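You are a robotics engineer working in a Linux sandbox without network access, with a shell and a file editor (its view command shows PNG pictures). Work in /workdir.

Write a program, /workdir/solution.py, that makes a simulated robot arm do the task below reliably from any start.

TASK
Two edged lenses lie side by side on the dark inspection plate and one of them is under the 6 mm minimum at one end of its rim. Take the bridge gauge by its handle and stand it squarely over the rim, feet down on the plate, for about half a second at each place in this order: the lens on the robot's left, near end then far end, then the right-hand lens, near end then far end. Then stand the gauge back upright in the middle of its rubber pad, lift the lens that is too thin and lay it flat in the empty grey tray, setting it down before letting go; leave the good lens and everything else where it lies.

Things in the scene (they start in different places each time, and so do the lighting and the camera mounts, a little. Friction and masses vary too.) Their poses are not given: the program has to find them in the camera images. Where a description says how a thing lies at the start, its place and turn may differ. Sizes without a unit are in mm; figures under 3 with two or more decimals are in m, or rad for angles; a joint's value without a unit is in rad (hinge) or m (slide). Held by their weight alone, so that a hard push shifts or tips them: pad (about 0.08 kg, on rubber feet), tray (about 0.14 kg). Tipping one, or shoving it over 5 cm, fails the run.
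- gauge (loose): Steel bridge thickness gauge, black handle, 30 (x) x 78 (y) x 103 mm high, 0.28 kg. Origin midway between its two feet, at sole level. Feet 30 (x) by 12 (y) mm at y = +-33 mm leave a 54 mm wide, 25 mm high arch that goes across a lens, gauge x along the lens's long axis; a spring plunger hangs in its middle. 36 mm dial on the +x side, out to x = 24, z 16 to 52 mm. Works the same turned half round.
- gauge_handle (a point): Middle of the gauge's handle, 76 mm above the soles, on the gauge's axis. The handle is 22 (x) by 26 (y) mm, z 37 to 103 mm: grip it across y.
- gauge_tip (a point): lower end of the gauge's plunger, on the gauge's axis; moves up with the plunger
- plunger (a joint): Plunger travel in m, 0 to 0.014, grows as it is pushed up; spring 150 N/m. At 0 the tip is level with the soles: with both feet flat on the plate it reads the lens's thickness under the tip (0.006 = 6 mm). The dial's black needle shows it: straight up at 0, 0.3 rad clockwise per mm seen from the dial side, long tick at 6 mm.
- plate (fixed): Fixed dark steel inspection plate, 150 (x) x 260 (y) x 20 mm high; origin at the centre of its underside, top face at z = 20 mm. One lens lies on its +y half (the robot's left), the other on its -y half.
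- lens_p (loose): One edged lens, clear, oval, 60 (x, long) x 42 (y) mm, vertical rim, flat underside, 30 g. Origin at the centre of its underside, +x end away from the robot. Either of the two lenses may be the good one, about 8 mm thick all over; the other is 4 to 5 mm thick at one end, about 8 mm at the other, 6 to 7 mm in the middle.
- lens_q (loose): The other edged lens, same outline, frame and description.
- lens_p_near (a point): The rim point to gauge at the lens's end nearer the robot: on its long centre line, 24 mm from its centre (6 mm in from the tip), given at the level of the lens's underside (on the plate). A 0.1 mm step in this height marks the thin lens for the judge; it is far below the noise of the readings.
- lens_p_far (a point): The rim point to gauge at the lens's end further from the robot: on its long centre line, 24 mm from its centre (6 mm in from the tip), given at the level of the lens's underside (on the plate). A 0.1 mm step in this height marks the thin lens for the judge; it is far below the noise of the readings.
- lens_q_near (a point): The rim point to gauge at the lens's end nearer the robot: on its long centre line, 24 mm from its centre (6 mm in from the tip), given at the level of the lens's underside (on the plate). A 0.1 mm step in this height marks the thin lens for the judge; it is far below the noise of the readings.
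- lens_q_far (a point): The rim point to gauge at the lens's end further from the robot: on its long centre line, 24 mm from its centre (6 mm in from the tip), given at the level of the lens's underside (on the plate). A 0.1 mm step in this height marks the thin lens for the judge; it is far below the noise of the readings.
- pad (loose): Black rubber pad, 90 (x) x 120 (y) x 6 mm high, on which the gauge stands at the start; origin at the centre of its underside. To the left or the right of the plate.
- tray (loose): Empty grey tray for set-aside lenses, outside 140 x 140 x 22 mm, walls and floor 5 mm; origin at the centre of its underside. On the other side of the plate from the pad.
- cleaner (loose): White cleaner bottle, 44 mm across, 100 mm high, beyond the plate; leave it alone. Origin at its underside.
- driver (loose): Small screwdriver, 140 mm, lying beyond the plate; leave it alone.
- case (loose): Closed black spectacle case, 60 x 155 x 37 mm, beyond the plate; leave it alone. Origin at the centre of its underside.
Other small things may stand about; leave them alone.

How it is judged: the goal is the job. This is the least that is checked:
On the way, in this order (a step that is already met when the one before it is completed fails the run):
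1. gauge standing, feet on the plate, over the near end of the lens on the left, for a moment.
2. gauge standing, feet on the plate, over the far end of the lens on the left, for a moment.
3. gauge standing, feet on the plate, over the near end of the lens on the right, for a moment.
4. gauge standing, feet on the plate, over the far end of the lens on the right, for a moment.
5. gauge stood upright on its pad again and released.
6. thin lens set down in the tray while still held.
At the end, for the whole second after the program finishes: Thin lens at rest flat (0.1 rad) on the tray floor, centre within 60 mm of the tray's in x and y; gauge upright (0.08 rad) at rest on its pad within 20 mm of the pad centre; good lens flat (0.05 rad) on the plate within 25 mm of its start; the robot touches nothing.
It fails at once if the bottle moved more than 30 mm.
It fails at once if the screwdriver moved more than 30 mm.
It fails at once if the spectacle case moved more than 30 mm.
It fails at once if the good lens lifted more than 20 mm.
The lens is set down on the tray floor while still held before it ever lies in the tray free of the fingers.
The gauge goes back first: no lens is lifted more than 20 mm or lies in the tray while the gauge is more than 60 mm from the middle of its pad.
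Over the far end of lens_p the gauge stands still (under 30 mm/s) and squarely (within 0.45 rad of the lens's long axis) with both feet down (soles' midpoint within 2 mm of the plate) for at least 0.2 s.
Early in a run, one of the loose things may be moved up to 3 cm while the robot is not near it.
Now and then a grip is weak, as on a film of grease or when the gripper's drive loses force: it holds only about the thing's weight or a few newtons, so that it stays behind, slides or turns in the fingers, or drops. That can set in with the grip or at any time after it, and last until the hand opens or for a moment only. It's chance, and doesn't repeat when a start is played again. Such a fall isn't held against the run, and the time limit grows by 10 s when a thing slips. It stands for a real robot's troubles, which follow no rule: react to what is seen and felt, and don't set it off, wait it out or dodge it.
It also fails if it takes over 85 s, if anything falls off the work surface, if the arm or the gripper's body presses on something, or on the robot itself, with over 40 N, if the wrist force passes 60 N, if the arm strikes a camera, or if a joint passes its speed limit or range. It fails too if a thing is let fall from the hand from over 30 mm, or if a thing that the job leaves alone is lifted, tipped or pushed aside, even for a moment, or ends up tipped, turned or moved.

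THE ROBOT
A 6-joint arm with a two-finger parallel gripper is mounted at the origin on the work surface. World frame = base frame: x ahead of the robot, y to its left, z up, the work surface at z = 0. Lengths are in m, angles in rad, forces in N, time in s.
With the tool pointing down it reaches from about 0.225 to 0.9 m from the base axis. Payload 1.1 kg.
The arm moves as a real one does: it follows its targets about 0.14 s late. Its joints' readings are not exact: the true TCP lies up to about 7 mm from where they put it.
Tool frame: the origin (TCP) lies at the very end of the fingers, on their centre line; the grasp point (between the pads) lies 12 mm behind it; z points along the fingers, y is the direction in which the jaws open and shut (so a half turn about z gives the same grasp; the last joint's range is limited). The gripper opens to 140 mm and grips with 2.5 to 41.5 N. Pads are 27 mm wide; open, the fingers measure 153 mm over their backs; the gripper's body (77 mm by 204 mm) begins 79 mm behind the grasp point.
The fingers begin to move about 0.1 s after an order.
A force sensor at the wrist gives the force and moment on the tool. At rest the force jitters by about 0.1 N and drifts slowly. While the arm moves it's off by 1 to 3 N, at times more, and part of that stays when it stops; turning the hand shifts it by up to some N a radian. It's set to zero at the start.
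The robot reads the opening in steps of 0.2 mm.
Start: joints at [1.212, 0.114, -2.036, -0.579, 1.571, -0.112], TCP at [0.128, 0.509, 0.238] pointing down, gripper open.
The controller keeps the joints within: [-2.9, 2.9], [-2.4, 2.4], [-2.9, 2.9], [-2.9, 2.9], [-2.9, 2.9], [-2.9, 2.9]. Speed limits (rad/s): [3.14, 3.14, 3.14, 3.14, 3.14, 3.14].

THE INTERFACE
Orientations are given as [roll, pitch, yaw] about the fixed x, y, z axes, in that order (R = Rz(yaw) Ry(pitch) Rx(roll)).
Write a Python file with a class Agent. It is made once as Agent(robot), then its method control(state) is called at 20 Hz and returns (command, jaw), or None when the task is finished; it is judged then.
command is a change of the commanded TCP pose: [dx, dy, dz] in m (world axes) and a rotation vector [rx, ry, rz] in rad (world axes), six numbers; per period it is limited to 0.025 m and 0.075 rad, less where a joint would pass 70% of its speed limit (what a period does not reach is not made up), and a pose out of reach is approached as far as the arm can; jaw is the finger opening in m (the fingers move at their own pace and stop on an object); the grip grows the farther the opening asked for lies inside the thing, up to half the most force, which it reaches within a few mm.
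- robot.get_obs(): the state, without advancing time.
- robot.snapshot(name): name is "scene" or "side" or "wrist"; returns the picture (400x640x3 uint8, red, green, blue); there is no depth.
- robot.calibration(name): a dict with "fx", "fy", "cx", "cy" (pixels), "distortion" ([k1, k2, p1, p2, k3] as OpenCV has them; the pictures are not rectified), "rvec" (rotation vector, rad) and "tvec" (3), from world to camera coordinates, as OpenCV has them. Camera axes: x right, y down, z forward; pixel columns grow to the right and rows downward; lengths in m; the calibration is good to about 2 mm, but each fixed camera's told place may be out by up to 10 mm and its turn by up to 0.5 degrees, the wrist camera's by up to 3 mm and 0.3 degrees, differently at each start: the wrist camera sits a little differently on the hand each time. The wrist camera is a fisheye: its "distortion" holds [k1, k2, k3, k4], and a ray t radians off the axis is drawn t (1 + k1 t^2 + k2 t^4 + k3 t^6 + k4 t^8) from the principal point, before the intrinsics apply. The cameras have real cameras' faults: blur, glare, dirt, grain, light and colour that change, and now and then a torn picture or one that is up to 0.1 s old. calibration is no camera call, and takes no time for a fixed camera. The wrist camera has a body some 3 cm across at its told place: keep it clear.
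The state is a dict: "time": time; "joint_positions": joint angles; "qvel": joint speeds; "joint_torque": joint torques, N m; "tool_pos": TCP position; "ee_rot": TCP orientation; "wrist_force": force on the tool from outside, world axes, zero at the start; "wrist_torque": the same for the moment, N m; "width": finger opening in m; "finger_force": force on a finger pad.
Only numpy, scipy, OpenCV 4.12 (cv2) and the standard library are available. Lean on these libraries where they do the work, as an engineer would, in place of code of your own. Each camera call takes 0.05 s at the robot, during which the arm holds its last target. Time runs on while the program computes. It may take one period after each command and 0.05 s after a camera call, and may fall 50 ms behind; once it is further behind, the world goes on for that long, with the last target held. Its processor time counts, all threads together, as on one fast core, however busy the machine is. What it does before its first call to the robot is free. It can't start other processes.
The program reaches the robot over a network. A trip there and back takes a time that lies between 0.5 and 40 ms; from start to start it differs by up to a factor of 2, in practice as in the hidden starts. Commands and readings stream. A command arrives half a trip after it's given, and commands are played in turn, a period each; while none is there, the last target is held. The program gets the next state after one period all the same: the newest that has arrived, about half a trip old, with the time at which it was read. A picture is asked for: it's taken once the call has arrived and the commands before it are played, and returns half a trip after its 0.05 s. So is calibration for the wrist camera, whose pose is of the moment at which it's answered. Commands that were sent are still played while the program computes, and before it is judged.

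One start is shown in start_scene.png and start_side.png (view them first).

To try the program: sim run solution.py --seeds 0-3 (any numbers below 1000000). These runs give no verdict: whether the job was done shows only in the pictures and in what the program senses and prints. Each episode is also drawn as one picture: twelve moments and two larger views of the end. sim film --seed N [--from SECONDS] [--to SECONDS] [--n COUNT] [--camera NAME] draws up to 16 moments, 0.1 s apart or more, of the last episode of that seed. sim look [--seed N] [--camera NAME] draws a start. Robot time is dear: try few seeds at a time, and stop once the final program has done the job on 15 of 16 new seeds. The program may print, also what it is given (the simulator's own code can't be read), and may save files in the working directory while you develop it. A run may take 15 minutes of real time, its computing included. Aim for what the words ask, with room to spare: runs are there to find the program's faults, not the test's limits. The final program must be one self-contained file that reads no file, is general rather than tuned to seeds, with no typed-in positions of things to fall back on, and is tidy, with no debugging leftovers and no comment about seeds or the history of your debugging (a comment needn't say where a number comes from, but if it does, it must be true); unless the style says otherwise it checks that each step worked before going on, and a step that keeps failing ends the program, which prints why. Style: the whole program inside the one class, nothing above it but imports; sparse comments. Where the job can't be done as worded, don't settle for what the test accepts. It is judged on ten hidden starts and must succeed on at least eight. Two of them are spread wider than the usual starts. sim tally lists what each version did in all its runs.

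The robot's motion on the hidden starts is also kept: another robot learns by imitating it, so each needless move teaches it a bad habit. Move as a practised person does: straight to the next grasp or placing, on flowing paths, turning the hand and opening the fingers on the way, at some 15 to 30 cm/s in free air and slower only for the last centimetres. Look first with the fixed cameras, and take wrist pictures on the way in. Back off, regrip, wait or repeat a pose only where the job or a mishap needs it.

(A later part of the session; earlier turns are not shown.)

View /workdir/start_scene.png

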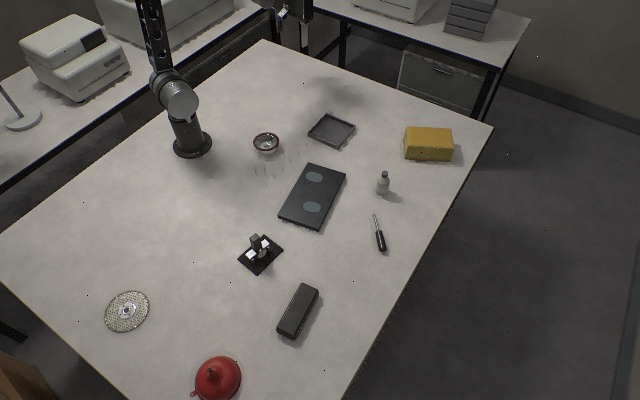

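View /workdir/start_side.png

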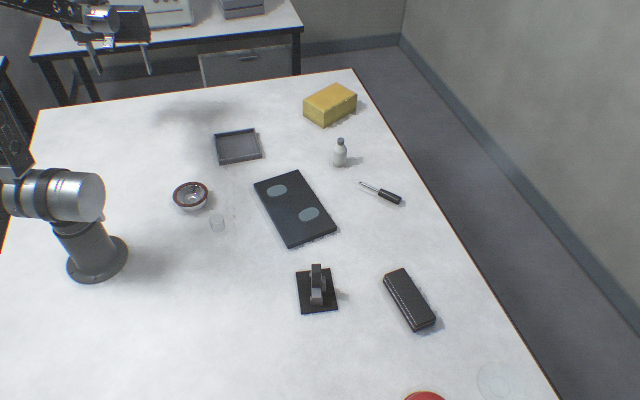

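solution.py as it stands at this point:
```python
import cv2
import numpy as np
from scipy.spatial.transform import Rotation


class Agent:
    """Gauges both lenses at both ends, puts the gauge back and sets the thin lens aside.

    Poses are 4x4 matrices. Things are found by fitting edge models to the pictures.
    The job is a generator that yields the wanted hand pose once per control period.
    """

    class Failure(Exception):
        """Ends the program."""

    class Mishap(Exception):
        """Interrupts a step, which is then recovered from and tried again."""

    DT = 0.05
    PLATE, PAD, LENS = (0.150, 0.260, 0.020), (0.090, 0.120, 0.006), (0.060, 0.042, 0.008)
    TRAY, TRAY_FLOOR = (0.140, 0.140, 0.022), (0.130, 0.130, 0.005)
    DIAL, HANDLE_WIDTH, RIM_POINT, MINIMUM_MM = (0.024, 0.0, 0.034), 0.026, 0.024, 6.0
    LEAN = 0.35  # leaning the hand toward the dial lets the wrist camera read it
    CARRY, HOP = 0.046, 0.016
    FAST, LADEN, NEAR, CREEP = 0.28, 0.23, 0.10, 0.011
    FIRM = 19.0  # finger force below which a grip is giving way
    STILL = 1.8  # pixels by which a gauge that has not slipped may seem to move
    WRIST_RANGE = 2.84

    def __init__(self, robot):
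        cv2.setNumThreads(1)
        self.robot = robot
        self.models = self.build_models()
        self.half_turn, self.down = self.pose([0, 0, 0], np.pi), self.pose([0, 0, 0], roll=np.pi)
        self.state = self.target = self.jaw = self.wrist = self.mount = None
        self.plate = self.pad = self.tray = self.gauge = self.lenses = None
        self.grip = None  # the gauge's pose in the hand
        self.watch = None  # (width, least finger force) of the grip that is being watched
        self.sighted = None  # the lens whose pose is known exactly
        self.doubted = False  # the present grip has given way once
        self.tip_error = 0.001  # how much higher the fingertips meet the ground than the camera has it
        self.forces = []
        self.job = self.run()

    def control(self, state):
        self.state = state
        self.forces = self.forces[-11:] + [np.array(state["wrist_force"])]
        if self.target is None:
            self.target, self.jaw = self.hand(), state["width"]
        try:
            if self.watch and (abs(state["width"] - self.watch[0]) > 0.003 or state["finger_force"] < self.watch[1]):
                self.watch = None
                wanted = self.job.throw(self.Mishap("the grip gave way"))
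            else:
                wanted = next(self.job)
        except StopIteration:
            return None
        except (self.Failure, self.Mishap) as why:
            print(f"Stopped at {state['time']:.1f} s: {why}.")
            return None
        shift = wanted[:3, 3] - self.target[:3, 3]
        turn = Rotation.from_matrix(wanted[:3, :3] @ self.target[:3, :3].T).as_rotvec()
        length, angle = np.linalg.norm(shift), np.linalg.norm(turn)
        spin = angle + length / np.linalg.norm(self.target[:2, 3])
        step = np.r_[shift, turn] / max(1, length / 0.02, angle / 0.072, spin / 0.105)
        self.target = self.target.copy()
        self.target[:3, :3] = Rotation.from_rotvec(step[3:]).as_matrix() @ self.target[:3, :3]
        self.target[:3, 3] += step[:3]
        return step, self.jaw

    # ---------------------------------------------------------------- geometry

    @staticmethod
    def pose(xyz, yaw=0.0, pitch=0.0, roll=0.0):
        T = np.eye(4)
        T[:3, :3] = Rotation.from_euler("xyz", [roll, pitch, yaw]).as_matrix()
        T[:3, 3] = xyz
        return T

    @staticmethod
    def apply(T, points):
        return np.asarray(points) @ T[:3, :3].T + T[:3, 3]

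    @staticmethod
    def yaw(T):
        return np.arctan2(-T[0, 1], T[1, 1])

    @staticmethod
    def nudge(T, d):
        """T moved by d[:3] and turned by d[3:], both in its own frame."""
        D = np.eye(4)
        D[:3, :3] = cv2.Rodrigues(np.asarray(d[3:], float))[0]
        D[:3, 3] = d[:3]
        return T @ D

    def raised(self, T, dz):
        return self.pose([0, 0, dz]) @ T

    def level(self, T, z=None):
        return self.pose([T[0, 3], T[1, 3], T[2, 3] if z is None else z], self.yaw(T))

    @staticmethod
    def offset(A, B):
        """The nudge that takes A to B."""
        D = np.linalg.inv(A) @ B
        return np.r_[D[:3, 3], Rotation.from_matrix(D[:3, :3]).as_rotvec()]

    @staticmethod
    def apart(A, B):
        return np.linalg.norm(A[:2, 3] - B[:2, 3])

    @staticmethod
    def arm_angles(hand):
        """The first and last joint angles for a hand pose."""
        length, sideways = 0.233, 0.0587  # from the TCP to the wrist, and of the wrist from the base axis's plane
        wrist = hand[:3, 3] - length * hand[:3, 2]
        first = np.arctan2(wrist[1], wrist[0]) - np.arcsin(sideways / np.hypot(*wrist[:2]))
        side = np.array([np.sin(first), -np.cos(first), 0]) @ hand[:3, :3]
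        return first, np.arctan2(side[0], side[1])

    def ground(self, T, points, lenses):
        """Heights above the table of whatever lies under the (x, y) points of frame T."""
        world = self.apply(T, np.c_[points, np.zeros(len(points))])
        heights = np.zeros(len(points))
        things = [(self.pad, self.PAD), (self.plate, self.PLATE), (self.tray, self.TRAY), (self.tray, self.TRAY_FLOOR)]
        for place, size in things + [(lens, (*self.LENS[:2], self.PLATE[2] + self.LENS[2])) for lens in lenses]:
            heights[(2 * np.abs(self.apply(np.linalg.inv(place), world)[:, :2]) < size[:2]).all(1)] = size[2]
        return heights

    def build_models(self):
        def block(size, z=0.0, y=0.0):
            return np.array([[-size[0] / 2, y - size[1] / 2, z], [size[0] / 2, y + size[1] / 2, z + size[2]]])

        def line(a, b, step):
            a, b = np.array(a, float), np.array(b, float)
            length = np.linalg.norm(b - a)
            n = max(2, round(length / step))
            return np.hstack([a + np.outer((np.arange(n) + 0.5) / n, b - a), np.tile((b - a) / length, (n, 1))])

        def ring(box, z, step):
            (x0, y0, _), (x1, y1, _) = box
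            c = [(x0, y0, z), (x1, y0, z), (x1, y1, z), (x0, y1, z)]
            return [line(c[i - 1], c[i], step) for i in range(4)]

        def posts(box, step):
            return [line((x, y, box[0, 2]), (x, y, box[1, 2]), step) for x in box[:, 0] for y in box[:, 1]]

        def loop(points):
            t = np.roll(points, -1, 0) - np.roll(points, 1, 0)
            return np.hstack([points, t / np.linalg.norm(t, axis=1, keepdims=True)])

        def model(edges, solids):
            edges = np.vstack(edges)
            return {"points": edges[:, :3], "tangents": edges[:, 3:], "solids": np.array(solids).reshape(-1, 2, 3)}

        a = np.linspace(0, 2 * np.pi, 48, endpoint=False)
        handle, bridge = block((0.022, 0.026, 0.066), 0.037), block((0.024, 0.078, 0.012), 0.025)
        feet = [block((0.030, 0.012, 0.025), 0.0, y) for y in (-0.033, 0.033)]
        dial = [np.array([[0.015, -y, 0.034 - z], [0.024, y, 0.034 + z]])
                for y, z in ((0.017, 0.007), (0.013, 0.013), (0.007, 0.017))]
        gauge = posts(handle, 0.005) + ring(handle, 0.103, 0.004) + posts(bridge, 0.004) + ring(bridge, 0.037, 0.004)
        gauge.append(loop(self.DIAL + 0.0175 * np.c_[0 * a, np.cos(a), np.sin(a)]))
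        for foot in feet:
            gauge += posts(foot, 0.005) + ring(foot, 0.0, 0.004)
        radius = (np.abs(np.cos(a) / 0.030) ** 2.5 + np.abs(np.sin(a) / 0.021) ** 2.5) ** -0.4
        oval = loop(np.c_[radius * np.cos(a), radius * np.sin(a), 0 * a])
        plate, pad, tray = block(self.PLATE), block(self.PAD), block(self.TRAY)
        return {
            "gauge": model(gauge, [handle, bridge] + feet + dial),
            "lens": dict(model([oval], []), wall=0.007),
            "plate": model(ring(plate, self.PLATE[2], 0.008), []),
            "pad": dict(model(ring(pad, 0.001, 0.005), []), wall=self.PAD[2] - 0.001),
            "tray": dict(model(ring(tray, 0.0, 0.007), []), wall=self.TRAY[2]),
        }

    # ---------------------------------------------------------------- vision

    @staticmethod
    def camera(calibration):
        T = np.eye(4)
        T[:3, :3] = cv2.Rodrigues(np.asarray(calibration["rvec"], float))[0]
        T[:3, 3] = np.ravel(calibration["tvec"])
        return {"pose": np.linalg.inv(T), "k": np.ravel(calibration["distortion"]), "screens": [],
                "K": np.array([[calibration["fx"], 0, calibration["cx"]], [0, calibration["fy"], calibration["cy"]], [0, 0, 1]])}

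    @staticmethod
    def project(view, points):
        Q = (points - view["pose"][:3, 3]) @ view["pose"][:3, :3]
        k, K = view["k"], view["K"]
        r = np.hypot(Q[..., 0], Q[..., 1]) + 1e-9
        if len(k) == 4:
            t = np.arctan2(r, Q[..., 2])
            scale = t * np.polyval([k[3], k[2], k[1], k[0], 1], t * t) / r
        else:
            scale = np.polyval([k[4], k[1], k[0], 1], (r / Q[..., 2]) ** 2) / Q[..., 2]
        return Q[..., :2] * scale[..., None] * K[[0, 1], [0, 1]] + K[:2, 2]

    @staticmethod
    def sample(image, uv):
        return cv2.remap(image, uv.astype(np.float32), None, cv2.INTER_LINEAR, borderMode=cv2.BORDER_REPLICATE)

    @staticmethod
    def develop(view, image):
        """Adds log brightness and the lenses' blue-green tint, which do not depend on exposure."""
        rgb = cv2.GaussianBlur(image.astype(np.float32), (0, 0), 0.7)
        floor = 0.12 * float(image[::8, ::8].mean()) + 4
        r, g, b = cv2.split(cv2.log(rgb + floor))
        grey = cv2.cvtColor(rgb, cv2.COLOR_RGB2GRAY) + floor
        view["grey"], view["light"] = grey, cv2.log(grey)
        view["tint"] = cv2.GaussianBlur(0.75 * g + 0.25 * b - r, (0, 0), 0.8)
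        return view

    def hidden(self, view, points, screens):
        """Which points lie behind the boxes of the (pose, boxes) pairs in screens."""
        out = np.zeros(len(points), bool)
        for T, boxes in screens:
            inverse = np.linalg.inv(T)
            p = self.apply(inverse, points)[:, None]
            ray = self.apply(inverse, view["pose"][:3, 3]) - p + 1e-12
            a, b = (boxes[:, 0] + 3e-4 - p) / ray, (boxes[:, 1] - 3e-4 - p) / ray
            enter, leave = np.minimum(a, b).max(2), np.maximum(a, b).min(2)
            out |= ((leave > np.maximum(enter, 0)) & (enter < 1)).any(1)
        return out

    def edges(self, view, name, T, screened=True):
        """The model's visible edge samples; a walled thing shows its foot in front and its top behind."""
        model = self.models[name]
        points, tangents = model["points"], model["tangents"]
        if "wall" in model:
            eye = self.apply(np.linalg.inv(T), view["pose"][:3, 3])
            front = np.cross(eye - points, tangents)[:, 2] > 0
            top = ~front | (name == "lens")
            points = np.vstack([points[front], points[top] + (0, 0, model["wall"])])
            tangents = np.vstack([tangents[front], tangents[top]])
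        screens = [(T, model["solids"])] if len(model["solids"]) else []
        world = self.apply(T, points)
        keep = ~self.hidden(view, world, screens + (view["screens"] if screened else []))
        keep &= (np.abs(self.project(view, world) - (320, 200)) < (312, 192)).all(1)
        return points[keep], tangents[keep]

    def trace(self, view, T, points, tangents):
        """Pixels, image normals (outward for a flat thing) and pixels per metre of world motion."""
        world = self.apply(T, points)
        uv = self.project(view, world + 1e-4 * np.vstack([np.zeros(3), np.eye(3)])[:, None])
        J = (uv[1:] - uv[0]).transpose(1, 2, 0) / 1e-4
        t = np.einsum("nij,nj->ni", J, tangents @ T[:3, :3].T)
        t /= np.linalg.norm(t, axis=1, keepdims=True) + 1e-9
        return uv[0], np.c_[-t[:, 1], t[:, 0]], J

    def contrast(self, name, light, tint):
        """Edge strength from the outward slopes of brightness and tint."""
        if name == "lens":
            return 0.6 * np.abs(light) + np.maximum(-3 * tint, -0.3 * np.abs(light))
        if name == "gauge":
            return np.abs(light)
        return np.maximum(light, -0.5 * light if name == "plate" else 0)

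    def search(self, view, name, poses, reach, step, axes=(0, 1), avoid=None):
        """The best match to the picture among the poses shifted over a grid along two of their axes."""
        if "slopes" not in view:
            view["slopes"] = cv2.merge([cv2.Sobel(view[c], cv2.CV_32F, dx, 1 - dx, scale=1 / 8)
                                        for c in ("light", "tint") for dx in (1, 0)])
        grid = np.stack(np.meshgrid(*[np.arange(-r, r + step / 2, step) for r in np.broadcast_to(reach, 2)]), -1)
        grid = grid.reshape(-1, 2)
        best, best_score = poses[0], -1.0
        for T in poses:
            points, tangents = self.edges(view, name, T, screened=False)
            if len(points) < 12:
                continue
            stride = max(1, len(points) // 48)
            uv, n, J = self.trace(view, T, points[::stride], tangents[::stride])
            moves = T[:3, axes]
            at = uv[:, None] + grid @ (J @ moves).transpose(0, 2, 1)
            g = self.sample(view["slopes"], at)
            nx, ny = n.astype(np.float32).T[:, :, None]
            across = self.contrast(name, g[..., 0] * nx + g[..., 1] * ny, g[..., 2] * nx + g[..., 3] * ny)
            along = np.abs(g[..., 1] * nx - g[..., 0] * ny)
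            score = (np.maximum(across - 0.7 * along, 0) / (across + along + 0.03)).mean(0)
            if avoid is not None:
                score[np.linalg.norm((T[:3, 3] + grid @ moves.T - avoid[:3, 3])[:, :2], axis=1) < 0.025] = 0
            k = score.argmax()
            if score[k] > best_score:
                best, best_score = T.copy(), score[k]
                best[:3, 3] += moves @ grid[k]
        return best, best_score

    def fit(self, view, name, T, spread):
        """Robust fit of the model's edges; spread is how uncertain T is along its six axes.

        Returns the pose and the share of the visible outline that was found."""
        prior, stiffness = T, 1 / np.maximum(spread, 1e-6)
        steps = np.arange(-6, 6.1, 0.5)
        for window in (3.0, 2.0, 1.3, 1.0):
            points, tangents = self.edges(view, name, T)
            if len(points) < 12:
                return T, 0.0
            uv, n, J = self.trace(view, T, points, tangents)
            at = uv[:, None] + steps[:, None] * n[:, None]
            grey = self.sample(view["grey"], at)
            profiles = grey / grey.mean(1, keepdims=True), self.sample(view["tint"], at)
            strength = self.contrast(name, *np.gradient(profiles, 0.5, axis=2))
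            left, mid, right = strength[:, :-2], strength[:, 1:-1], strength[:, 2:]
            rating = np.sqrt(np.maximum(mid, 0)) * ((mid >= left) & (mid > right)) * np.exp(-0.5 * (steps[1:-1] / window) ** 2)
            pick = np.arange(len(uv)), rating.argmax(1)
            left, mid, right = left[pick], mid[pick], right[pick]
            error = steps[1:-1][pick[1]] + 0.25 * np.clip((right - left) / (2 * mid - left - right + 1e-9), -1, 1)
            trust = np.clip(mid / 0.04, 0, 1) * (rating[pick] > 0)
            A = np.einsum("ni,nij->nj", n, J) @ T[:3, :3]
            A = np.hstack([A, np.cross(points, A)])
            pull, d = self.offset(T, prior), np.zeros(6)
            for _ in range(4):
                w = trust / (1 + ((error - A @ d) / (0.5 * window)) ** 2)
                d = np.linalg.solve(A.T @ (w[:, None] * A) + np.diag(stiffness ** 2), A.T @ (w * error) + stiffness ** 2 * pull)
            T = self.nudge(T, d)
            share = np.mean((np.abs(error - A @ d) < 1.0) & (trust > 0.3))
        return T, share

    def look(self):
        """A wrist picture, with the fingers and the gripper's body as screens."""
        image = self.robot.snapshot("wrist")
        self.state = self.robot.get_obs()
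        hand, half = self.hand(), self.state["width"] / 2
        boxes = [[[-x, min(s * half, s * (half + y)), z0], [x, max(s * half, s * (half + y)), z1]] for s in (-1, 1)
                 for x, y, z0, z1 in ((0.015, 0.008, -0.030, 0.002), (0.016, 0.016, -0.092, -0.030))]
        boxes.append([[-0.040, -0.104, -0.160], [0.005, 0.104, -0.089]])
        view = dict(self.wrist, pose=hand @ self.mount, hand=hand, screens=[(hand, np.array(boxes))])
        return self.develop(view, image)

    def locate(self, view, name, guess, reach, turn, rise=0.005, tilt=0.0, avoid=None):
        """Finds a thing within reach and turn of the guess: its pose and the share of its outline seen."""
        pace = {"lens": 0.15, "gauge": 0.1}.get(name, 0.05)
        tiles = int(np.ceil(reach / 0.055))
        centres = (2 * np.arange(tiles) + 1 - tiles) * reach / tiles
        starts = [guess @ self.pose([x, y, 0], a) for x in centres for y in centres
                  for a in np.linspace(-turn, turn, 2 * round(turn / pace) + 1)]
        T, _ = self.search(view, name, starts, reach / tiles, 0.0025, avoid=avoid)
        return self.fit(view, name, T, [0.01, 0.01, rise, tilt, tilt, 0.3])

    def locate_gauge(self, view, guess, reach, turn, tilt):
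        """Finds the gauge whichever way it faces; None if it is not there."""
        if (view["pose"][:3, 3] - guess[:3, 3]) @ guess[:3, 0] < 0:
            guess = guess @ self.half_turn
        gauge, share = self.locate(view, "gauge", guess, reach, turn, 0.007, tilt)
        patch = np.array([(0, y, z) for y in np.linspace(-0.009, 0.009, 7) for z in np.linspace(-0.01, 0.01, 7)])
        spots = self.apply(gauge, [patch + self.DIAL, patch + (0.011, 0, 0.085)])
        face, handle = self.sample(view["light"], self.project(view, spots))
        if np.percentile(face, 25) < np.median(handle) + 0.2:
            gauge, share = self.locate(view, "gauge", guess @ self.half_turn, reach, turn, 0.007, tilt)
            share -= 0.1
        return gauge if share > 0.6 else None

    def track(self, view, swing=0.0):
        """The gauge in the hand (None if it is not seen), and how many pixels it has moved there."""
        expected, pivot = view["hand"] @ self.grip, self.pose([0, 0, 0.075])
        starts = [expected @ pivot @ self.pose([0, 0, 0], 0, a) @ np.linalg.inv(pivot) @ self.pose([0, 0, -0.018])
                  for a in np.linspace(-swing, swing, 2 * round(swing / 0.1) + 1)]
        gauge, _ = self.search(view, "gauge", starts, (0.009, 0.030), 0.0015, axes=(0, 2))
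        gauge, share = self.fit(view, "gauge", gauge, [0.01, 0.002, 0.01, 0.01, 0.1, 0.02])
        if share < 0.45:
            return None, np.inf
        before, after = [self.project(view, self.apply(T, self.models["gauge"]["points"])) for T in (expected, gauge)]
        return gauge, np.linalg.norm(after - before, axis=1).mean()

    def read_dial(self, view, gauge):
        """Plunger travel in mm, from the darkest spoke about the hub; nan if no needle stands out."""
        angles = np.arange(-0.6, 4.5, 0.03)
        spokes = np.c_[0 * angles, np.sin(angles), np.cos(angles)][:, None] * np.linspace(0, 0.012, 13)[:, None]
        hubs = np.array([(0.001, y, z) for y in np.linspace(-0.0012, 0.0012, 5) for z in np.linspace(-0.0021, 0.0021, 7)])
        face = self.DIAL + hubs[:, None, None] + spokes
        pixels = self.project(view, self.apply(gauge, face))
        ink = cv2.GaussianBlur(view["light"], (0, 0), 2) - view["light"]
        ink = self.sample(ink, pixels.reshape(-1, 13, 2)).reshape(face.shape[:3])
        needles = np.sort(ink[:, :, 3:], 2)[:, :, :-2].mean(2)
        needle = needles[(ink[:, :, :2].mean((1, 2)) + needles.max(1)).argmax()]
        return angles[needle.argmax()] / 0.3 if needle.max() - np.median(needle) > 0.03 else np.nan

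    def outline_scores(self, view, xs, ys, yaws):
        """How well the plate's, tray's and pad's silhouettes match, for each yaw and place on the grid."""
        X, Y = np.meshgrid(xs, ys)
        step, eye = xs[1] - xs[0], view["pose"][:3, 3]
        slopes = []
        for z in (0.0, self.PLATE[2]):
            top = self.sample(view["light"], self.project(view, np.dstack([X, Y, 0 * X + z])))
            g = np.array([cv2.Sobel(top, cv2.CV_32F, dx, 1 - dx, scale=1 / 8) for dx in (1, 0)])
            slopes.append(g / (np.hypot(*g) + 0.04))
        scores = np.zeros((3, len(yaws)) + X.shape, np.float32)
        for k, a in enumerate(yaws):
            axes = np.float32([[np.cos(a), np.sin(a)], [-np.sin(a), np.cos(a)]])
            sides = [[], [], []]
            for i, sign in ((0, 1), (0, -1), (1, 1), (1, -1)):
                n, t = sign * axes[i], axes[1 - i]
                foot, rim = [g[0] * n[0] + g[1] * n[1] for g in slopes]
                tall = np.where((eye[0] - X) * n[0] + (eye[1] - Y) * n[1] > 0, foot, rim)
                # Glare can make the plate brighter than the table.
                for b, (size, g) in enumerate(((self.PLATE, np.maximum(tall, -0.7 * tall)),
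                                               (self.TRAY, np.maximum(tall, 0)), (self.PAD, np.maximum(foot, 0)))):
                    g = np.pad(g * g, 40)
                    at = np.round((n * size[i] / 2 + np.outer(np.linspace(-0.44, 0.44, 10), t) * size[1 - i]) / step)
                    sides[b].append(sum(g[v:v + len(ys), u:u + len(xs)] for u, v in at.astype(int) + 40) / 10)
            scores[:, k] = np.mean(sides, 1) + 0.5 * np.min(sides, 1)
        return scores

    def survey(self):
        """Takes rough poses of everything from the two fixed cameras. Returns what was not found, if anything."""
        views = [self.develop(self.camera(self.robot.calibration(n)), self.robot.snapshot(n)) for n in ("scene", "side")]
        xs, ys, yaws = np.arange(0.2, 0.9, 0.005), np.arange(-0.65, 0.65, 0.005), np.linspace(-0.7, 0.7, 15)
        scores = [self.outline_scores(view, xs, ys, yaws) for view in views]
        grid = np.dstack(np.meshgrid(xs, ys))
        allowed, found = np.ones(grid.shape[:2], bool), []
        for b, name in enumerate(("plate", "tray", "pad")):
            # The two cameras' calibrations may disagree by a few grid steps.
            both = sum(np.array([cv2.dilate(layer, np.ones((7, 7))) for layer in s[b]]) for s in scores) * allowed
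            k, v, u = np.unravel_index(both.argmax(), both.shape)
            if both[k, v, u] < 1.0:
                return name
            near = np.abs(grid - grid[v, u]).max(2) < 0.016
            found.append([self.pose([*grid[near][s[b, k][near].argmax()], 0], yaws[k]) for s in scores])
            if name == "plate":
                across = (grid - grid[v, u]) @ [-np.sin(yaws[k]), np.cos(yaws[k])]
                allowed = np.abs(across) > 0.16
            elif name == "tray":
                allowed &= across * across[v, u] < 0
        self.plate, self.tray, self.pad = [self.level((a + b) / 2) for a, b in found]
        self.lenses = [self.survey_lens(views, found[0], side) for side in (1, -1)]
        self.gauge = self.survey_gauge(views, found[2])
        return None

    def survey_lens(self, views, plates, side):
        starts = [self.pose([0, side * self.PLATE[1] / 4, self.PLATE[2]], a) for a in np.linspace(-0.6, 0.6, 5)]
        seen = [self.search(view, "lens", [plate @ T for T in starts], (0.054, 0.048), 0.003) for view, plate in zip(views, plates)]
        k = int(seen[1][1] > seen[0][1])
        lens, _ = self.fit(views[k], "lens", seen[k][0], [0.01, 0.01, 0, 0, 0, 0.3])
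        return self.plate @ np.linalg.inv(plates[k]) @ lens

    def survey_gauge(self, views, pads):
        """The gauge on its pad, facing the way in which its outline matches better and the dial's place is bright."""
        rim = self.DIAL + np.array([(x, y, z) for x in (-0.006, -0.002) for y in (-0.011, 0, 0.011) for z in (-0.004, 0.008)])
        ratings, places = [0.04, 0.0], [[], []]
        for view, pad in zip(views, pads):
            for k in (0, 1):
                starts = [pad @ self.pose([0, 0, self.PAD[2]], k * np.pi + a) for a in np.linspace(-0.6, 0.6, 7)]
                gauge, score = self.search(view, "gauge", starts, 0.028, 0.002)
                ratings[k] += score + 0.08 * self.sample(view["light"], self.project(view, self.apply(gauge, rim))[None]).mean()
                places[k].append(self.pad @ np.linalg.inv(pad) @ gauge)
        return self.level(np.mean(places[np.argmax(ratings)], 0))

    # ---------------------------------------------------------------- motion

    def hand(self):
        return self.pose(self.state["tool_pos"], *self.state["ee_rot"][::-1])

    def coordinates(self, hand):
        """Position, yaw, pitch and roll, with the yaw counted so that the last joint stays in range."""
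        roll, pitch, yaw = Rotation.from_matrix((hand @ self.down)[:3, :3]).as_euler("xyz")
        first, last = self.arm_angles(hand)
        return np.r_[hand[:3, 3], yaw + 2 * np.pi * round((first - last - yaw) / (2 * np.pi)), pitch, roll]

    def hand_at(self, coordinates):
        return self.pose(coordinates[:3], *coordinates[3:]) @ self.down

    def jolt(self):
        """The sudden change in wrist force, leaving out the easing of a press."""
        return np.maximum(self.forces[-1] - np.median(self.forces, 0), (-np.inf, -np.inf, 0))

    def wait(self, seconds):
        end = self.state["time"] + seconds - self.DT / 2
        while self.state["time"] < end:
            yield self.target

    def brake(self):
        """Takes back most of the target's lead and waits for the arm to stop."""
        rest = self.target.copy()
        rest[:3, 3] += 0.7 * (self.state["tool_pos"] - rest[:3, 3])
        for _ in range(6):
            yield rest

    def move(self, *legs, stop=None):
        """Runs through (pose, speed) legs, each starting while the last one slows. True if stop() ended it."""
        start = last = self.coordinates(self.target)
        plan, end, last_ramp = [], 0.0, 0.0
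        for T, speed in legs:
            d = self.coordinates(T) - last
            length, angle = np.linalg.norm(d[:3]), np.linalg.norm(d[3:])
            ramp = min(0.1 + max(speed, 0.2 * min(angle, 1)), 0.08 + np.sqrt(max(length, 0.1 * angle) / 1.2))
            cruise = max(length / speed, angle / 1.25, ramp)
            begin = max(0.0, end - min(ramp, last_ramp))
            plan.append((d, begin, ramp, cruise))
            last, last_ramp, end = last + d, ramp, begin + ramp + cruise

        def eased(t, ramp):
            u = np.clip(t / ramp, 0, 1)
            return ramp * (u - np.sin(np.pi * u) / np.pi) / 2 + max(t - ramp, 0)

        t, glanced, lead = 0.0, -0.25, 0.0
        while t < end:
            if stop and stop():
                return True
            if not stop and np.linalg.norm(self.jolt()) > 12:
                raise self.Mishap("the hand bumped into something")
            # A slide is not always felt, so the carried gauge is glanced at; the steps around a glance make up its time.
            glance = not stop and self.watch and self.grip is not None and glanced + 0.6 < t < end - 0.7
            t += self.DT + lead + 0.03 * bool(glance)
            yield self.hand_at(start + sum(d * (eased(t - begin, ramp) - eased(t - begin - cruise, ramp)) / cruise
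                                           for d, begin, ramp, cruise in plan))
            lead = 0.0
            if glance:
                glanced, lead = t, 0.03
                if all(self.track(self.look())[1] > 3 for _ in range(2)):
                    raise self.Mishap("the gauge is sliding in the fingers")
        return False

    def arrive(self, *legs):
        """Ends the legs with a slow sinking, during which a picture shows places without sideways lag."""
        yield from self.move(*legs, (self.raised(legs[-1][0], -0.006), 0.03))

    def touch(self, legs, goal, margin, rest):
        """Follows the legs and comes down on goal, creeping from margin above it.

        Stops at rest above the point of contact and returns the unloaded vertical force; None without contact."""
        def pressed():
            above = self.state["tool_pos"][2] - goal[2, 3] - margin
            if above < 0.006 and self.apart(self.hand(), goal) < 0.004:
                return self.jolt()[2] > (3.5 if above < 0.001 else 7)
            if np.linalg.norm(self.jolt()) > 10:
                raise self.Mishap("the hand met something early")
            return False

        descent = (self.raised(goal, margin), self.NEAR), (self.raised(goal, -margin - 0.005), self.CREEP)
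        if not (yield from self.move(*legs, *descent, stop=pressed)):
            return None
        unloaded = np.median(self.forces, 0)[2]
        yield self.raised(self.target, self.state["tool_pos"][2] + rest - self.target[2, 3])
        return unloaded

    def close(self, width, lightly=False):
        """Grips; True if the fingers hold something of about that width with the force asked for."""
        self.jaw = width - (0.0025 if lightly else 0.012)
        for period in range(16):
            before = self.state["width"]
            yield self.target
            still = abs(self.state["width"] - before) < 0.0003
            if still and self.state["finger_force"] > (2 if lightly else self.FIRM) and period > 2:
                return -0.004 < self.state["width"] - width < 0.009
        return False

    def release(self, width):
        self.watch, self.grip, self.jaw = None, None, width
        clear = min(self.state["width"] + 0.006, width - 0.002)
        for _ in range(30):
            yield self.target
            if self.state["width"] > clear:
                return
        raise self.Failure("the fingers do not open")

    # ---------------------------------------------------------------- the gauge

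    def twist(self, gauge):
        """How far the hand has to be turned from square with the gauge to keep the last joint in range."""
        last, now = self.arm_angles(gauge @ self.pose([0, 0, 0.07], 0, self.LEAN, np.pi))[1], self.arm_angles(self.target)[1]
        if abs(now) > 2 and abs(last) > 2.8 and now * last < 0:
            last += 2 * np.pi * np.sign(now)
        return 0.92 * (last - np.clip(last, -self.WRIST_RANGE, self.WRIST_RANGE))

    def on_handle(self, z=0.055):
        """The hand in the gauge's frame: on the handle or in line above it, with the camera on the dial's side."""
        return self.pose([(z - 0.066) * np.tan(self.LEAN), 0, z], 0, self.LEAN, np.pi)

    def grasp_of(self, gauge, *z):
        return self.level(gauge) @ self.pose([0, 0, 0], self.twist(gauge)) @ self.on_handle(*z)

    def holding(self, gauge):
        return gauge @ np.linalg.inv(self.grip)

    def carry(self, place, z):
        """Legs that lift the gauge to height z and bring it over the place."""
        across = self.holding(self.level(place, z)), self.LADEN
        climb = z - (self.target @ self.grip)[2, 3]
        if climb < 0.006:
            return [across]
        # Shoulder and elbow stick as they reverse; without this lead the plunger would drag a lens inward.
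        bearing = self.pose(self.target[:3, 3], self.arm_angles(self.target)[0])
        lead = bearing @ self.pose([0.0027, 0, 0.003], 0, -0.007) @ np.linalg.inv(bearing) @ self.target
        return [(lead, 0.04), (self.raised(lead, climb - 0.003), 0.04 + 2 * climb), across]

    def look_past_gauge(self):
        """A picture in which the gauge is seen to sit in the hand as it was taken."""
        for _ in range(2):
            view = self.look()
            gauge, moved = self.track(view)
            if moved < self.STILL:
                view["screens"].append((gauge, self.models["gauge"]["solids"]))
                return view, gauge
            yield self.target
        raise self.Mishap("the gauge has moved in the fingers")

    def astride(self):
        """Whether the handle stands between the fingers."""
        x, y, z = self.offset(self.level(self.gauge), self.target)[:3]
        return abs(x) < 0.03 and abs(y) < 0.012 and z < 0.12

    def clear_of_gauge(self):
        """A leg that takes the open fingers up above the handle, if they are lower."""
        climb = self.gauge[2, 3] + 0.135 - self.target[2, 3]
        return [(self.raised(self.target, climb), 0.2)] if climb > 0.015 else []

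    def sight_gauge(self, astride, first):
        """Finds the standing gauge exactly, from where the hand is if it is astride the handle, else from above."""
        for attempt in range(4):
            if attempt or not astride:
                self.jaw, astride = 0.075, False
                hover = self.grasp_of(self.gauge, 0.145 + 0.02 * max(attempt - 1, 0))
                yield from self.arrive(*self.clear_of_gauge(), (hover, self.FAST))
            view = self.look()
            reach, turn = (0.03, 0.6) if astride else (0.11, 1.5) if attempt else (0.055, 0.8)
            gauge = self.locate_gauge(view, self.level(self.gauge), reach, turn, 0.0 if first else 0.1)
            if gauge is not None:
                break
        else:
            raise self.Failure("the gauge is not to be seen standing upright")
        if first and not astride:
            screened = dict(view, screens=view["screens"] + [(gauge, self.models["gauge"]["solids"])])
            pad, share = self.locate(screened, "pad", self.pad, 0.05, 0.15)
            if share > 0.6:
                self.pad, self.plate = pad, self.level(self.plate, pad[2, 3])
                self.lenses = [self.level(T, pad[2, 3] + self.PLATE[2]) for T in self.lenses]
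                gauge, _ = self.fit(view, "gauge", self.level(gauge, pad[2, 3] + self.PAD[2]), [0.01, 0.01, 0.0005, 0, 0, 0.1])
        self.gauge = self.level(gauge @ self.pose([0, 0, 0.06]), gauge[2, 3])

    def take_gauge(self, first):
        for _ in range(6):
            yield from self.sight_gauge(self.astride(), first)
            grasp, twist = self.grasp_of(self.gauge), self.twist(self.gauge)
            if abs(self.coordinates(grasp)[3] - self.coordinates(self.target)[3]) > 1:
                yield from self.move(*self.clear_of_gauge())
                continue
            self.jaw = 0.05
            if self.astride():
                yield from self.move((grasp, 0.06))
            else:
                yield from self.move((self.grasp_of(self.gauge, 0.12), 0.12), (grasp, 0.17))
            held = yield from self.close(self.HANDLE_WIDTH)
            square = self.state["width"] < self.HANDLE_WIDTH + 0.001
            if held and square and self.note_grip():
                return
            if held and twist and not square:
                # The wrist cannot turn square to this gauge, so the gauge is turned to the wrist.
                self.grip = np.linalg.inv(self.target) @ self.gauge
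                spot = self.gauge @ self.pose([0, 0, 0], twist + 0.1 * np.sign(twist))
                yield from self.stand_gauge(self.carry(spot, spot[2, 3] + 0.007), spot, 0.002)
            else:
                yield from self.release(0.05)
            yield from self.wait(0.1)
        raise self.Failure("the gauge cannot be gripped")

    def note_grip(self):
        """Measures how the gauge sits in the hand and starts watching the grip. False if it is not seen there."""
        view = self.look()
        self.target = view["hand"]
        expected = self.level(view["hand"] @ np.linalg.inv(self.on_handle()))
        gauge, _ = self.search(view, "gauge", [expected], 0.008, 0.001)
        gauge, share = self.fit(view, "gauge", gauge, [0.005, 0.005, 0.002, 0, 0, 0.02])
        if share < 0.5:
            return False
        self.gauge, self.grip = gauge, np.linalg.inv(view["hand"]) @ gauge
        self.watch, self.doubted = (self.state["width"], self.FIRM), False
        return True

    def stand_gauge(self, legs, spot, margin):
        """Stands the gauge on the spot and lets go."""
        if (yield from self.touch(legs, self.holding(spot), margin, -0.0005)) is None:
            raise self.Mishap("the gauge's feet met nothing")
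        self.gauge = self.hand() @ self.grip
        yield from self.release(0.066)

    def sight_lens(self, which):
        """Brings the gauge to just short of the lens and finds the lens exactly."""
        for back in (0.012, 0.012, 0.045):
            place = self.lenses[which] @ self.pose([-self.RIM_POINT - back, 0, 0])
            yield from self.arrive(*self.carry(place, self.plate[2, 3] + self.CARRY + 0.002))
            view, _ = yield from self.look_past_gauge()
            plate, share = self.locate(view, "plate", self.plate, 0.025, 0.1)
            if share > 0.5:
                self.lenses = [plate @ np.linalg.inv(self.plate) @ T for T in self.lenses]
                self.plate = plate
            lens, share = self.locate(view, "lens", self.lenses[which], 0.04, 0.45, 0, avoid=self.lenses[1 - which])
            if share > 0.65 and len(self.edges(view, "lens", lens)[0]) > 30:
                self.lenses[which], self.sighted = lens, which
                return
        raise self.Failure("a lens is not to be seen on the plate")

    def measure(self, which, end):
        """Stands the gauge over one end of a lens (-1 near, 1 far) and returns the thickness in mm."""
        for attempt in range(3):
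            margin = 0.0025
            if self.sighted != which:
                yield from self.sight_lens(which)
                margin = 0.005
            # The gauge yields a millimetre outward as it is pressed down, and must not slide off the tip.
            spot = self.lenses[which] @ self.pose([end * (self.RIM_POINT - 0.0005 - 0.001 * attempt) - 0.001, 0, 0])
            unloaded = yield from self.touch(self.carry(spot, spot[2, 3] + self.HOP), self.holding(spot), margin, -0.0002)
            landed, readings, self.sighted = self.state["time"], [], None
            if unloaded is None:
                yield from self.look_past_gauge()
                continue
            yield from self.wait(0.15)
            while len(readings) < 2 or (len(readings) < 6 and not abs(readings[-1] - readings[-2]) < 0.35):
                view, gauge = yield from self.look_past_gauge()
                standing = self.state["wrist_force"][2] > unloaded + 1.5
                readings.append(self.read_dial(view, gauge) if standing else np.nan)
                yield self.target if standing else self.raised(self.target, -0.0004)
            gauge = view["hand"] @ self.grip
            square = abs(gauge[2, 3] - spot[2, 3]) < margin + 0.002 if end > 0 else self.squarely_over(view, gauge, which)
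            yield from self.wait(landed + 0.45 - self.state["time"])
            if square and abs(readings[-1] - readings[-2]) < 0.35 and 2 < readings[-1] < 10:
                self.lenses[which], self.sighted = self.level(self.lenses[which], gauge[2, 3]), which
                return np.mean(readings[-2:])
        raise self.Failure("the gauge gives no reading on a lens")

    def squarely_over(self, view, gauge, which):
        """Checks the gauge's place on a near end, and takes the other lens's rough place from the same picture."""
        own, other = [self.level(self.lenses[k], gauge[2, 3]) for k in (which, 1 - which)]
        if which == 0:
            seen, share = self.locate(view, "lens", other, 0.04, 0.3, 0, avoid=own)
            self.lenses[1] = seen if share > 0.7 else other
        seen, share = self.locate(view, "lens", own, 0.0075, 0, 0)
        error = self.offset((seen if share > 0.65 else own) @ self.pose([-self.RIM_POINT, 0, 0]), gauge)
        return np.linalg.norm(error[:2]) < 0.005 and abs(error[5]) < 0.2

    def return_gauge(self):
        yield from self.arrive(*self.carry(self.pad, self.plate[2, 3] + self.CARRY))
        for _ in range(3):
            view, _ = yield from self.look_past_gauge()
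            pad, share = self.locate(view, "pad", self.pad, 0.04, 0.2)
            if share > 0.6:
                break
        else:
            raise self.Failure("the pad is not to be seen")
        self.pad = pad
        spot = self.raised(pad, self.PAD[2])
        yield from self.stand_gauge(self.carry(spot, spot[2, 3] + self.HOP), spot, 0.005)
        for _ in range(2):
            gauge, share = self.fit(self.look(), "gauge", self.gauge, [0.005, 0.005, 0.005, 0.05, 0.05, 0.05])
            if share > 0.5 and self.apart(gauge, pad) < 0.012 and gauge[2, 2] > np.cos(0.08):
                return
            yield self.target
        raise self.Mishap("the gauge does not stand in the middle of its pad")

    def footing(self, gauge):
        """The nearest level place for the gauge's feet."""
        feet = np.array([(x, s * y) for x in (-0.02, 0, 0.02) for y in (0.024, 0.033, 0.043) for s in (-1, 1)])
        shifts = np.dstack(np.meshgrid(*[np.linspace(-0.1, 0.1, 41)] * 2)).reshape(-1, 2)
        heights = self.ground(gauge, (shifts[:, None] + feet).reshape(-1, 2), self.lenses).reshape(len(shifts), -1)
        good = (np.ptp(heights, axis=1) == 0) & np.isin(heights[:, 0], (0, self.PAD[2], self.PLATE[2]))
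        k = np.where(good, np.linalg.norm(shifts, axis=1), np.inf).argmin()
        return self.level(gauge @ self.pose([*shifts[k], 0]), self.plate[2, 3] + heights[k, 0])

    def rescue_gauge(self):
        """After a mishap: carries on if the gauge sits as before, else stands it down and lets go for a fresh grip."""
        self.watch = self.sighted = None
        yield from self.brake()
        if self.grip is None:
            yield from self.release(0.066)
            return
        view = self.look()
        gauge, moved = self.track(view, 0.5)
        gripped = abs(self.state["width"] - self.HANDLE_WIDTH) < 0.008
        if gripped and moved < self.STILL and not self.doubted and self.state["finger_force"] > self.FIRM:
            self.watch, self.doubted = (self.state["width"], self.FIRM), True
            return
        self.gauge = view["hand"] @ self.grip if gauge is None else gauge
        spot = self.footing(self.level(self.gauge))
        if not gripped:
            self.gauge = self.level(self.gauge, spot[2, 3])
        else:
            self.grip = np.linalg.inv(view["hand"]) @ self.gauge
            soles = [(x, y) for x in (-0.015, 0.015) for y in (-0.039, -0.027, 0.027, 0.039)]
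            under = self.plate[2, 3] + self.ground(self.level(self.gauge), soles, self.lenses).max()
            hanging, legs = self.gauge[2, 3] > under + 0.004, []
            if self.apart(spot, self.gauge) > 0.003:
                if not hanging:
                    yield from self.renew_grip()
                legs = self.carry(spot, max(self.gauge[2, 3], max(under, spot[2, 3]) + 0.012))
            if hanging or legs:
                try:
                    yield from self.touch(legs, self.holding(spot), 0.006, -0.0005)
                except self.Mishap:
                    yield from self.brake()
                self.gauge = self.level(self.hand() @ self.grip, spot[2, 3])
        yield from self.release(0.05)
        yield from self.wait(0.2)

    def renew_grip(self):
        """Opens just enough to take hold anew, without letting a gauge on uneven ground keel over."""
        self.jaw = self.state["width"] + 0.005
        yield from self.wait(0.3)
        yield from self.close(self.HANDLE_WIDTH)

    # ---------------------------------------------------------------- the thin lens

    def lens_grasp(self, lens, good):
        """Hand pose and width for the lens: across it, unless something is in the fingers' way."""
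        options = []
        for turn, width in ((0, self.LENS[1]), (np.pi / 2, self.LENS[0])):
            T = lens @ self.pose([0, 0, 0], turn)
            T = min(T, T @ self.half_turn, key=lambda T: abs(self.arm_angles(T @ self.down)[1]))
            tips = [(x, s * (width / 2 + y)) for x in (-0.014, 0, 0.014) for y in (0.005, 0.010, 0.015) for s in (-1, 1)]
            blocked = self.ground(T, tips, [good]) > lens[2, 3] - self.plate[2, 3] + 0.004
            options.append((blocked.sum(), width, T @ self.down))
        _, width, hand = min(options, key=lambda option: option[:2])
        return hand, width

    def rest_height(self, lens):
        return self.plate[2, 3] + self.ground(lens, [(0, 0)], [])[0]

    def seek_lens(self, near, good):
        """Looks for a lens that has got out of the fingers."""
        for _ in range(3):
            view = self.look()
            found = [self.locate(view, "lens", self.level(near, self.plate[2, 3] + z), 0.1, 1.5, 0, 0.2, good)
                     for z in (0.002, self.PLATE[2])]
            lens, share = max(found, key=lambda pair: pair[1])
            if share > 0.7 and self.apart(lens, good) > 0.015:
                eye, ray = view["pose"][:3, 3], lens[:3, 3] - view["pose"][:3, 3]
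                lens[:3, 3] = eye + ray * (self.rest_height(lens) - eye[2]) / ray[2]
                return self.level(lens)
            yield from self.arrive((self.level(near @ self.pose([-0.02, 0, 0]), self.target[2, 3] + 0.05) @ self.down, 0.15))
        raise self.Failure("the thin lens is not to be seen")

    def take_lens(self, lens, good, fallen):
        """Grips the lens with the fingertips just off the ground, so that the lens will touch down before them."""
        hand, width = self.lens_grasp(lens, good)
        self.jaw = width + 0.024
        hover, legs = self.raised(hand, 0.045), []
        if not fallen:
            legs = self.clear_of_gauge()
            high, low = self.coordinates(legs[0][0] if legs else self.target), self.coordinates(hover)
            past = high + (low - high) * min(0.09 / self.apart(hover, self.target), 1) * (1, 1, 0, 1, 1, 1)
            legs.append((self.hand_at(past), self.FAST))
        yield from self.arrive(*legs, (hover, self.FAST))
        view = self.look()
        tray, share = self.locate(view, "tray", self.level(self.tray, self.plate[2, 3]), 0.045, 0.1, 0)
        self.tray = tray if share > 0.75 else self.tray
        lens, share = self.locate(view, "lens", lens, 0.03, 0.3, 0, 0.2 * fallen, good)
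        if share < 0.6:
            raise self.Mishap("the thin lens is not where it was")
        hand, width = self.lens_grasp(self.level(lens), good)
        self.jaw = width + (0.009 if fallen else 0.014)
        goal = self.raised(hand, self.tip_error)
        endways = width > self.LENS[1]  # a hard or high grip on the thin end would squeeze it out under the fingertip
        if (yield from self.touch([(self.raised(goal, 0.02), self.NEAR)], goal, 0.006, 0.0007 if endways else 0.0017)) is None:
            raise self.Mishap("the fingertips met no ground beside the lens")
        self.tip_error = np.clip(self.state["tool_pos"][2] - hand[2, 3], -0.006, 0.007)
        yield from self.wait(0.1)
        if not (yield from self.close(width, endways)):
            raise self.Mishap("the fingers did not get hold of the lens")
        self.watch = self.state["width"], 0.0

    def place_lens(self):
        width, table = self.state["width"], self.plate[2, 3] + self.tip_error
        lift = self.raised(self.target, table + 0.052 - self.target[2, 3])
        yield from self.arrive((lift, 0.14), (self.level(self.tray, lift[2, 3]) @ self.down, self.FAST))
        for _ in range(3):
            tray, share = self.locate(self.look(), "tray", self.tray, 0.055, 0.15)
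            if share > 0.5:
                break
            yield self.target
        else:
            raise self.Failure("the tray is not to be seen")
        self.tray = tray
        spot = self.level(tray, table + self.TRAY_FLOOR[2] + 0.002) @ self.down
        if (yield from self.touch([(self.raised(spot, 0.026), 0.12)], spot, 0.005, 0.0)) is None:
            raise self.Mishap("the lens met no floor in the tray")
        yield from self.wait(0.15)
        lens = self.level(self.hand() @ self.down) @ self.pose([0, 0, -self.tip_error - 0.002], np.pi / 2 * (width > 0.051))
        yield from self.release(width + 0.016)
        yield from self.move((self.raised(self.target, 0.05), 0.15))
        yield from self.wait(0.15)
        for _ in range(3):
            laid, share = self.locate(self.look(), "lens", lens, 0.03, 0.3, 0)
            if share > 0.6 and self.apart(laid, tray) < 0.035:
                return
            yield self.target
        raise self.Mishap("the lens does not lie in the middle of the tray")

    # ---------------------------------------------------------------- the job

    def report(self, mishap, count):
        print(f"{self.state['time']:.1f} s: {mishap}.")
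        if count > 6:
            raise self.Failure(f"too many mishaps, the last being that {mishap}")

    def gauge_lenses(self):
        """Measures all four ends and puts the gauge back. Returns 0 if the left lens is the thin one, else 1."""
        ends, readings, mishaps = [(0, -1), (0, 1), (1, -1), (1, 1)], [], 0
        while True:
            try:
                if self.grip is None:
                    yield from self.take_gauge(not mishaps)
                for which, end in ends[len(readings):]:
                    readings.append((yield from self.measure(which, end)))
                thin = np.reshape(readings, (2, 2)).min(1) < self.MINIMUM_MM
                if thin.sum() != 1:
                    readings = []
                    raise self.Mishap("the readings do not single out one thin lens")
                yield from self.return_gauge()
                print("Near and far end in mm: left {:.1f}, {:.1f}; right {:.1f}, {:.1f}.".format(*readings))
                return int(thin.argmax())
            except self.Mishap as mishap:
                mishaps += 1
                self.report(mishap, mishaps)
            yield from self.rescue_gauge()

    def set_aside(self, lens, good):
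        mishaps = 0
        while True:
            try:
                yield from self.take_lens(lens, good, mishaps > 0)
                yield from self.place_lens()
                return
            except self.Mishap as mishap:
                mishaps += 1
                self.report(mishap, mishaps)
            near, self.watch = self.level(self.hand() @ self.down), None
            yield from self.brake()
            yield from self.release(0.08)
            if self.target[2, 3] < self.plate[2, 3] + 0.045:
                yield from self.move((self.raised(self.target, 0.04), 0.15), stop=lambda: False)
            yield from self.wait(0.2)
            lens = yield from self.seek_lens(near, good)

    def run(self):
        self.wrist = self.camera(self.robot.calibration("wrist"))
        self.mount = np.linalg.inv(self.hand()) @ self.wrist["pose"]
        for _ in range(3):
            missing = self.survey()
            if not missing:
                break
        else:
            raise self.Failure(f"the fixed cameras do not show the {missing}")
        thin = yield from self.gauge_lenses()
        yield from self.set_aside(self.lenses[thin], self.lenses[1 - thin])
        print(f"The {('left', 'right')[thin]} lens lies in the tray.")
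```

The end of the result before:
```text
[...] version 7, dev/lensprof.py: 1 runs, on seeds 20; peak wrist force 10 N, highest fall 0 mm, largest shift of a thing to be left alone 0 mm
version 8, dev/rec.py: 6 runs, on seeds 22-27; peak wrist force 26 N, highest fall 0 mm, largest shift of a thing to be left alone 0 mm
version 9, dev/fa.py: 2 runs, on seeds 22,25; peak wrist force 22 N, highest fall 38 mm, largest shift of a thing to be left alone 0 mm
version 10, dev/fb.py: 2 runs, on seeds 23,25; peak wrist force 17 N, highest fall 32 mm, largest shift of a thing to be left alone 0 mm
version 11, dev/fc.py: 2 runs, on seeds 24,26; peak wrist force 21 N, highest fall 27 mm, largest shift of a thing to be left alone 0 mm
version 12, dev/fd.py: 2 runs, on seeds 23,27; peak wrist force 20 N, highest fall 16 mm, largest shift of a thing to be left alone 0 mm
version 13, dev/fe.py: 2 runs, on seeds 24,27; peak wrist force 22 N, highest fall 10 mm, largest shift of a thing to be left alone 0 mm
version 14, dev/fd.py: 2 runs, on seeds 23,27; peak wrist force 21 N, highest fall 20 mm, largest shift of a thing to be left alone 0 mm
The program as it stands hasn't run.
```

```bash
cd /workdir && python3 - <<'E'
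s=open('solution.py').read()
s=s.replace('def close(self, width, lightly=False):','def close(self, width, shallow=False):')
s=s.replace('"""Grips; True if the fingers hold something of about that width with the force asked for."""','"""Grips; True if the fingers hold something of about that width."""')
s=s.replace('(0.0025 if lightly else 0.012)','(0.0025 if shallow else 0.012)').replace('(2 if lightly else self.FIRM)','(2 if shallow else self.FIRM)')
s=s.replace('# a hard or high grip on the thin end would squeeze it out under the fingertip','# a deep or high grip would wedge the thin end out under the fingertip')
open('solution.py','w').write(s)
E
grep -n lightly solution.py; awk 'length>130{print FNR": "length}' solution.py; python3 -m pyflakes solution.py 2>&1 | head; sim run dev/rec.py --seeds 28-29
```

```text
430: 132
seed 28: ran (30.81 s, 0.3 s of it while the program computed)
  peaks (forces smoothed over 0.04 s; joint_speed as a share of its limit): {'wrist_N': 17.29, 'joint_speed': 0.26}
  printed:
      10.0 gauge[3.0 -6.9 -2.9 y2 q0.91] pad[6.2 -9.7 -1.1 y-9 q1.00] plate[6.9 -5.6 -0.4 y-3 q0.97] lens[-0.3 1.6 0.0 y35 q0.86]  TOUCH dz=0.6 
      11.9 dial 7.2(F7.8) dial 6.9(F7.6) lens[-1.7 -1.3 0.0 y-8 q0.94] lens[0.3 0.3 0.0 y-13 q0.78]  TOUCH dz=0.3 
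      15.2 dial 3.5(F6.7) dial 3.5(F7.1) plate[2.3 0.3 -0.0 y3 q0.76] lens[-1.2 1.8 0.0 y3 q0.89]  TOUCH dz=-0.3 
      17.1 dial 7.7(F9.0) dial 7.6(F9.1) lens[-0.4 0.0 0.0 y-13 q0.88]  TOUCH dz=0.3 
      21.1 dial 7.7(F7.0) dial 7.6(F7.1) pad[-0.3 1.4 1.3 y6 q0.95]  TOUCH dz=0.1 
    Near and far end in mm: left 7.1, 3.5; right 7.7, 7.7.
      25.1 tray[-9.3 9.3 0.0 y-51 q0.99] lens[-4.7 -0.6 0.0 y-0 q0.89]  TOUCH dz=3.5 
      28.3 tray[-7.7 0.0 -2.1 y-1 q0.97]  TOUCH dz=0.3 
    The left lens lies in the tray.
    lens[-0.0 4.9 0.0 y13 q0.85]  /workdir/data/r_1799222389_1471.pkl
seed 29: ran (34.85 s, 0.46 s of it while the program computed)
  peaks (forces smoothed over 0.04 s; joint_speed as a share of its limit): {'wrist_N': 16.23, 'joint_speed': 0.56}
  printed:
      8.6 gauge[-7.2 -13.8 2.0 y277 q0.87] gauge[4.9 13.1 3.3 y254 q0.95] pad[-7.1 -0.8 1.8 y-5 q1.00] gauge[-8.5 -1.5 -2.6 y22 q0.89] pad[5.0 0.9 1.1 y2 q0.84]  TOUCH dz=1.1 
      13.5 gauge[-0.7 -0.3 0.5 y17 q0.78] plate[-0.9 0.4 -0.5 y-7 q0.78] lens[-4.9 0.8 0.0 y114 q0.80]  TOUCH dz=0.6 
      15.4 dial 7.1(F8.1) dial 7.0(F7.8) lens[-7.3 -3.8 0.0 y-8 q0.89] lens[0.6 -0.1 0.0 y16 q0.90]  TOUCH dz=0.4 
      18.8 dial 3.6(F6.7) dial 3.8(F6.3) plate[-2.5 -0.5 0.1 y1 q0.99] lens[4.5 1.5 0.0 y8 q0.86]  TOUCH dz=-0.4 
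      20.7 dial 7.6(F8.2) dial 7.6(F8.4) lens[-0.8 -0.3 0.0 y15 q0.84]  TOUCH dz=0.3 
      24.9 dial 7.6(F8.3) dial 7.5(F8.3) pad[-3.8 -0.8 0.0 y0 q1.00]  TOUCH dz=0.8 
    Near and far end in mm: left 7.1, 3.7; right 7.6, 7.6.
      28.4 tray[-8.0 40.1 0.0 y-27 q0.85] lens[-1.8 0.5 0.0 y-15 q0.85]  TOUCH dz=-0.1 
      32.4 tray[-2.9 -7.1 -0.5 y-4 q0.76]  TOUCH dz=-2.1 
    The left lens lies in the tray.
    lens[0.3 7.6 0.0 y25 q0.87]  /workdir/data/r_1799222391_1472.pkl
seed 28 drawn, picture: /workdir/pics/film_54_28.png
seed 29 drawn, picture: /workdir/pics/film_54_29.png
2 run
```

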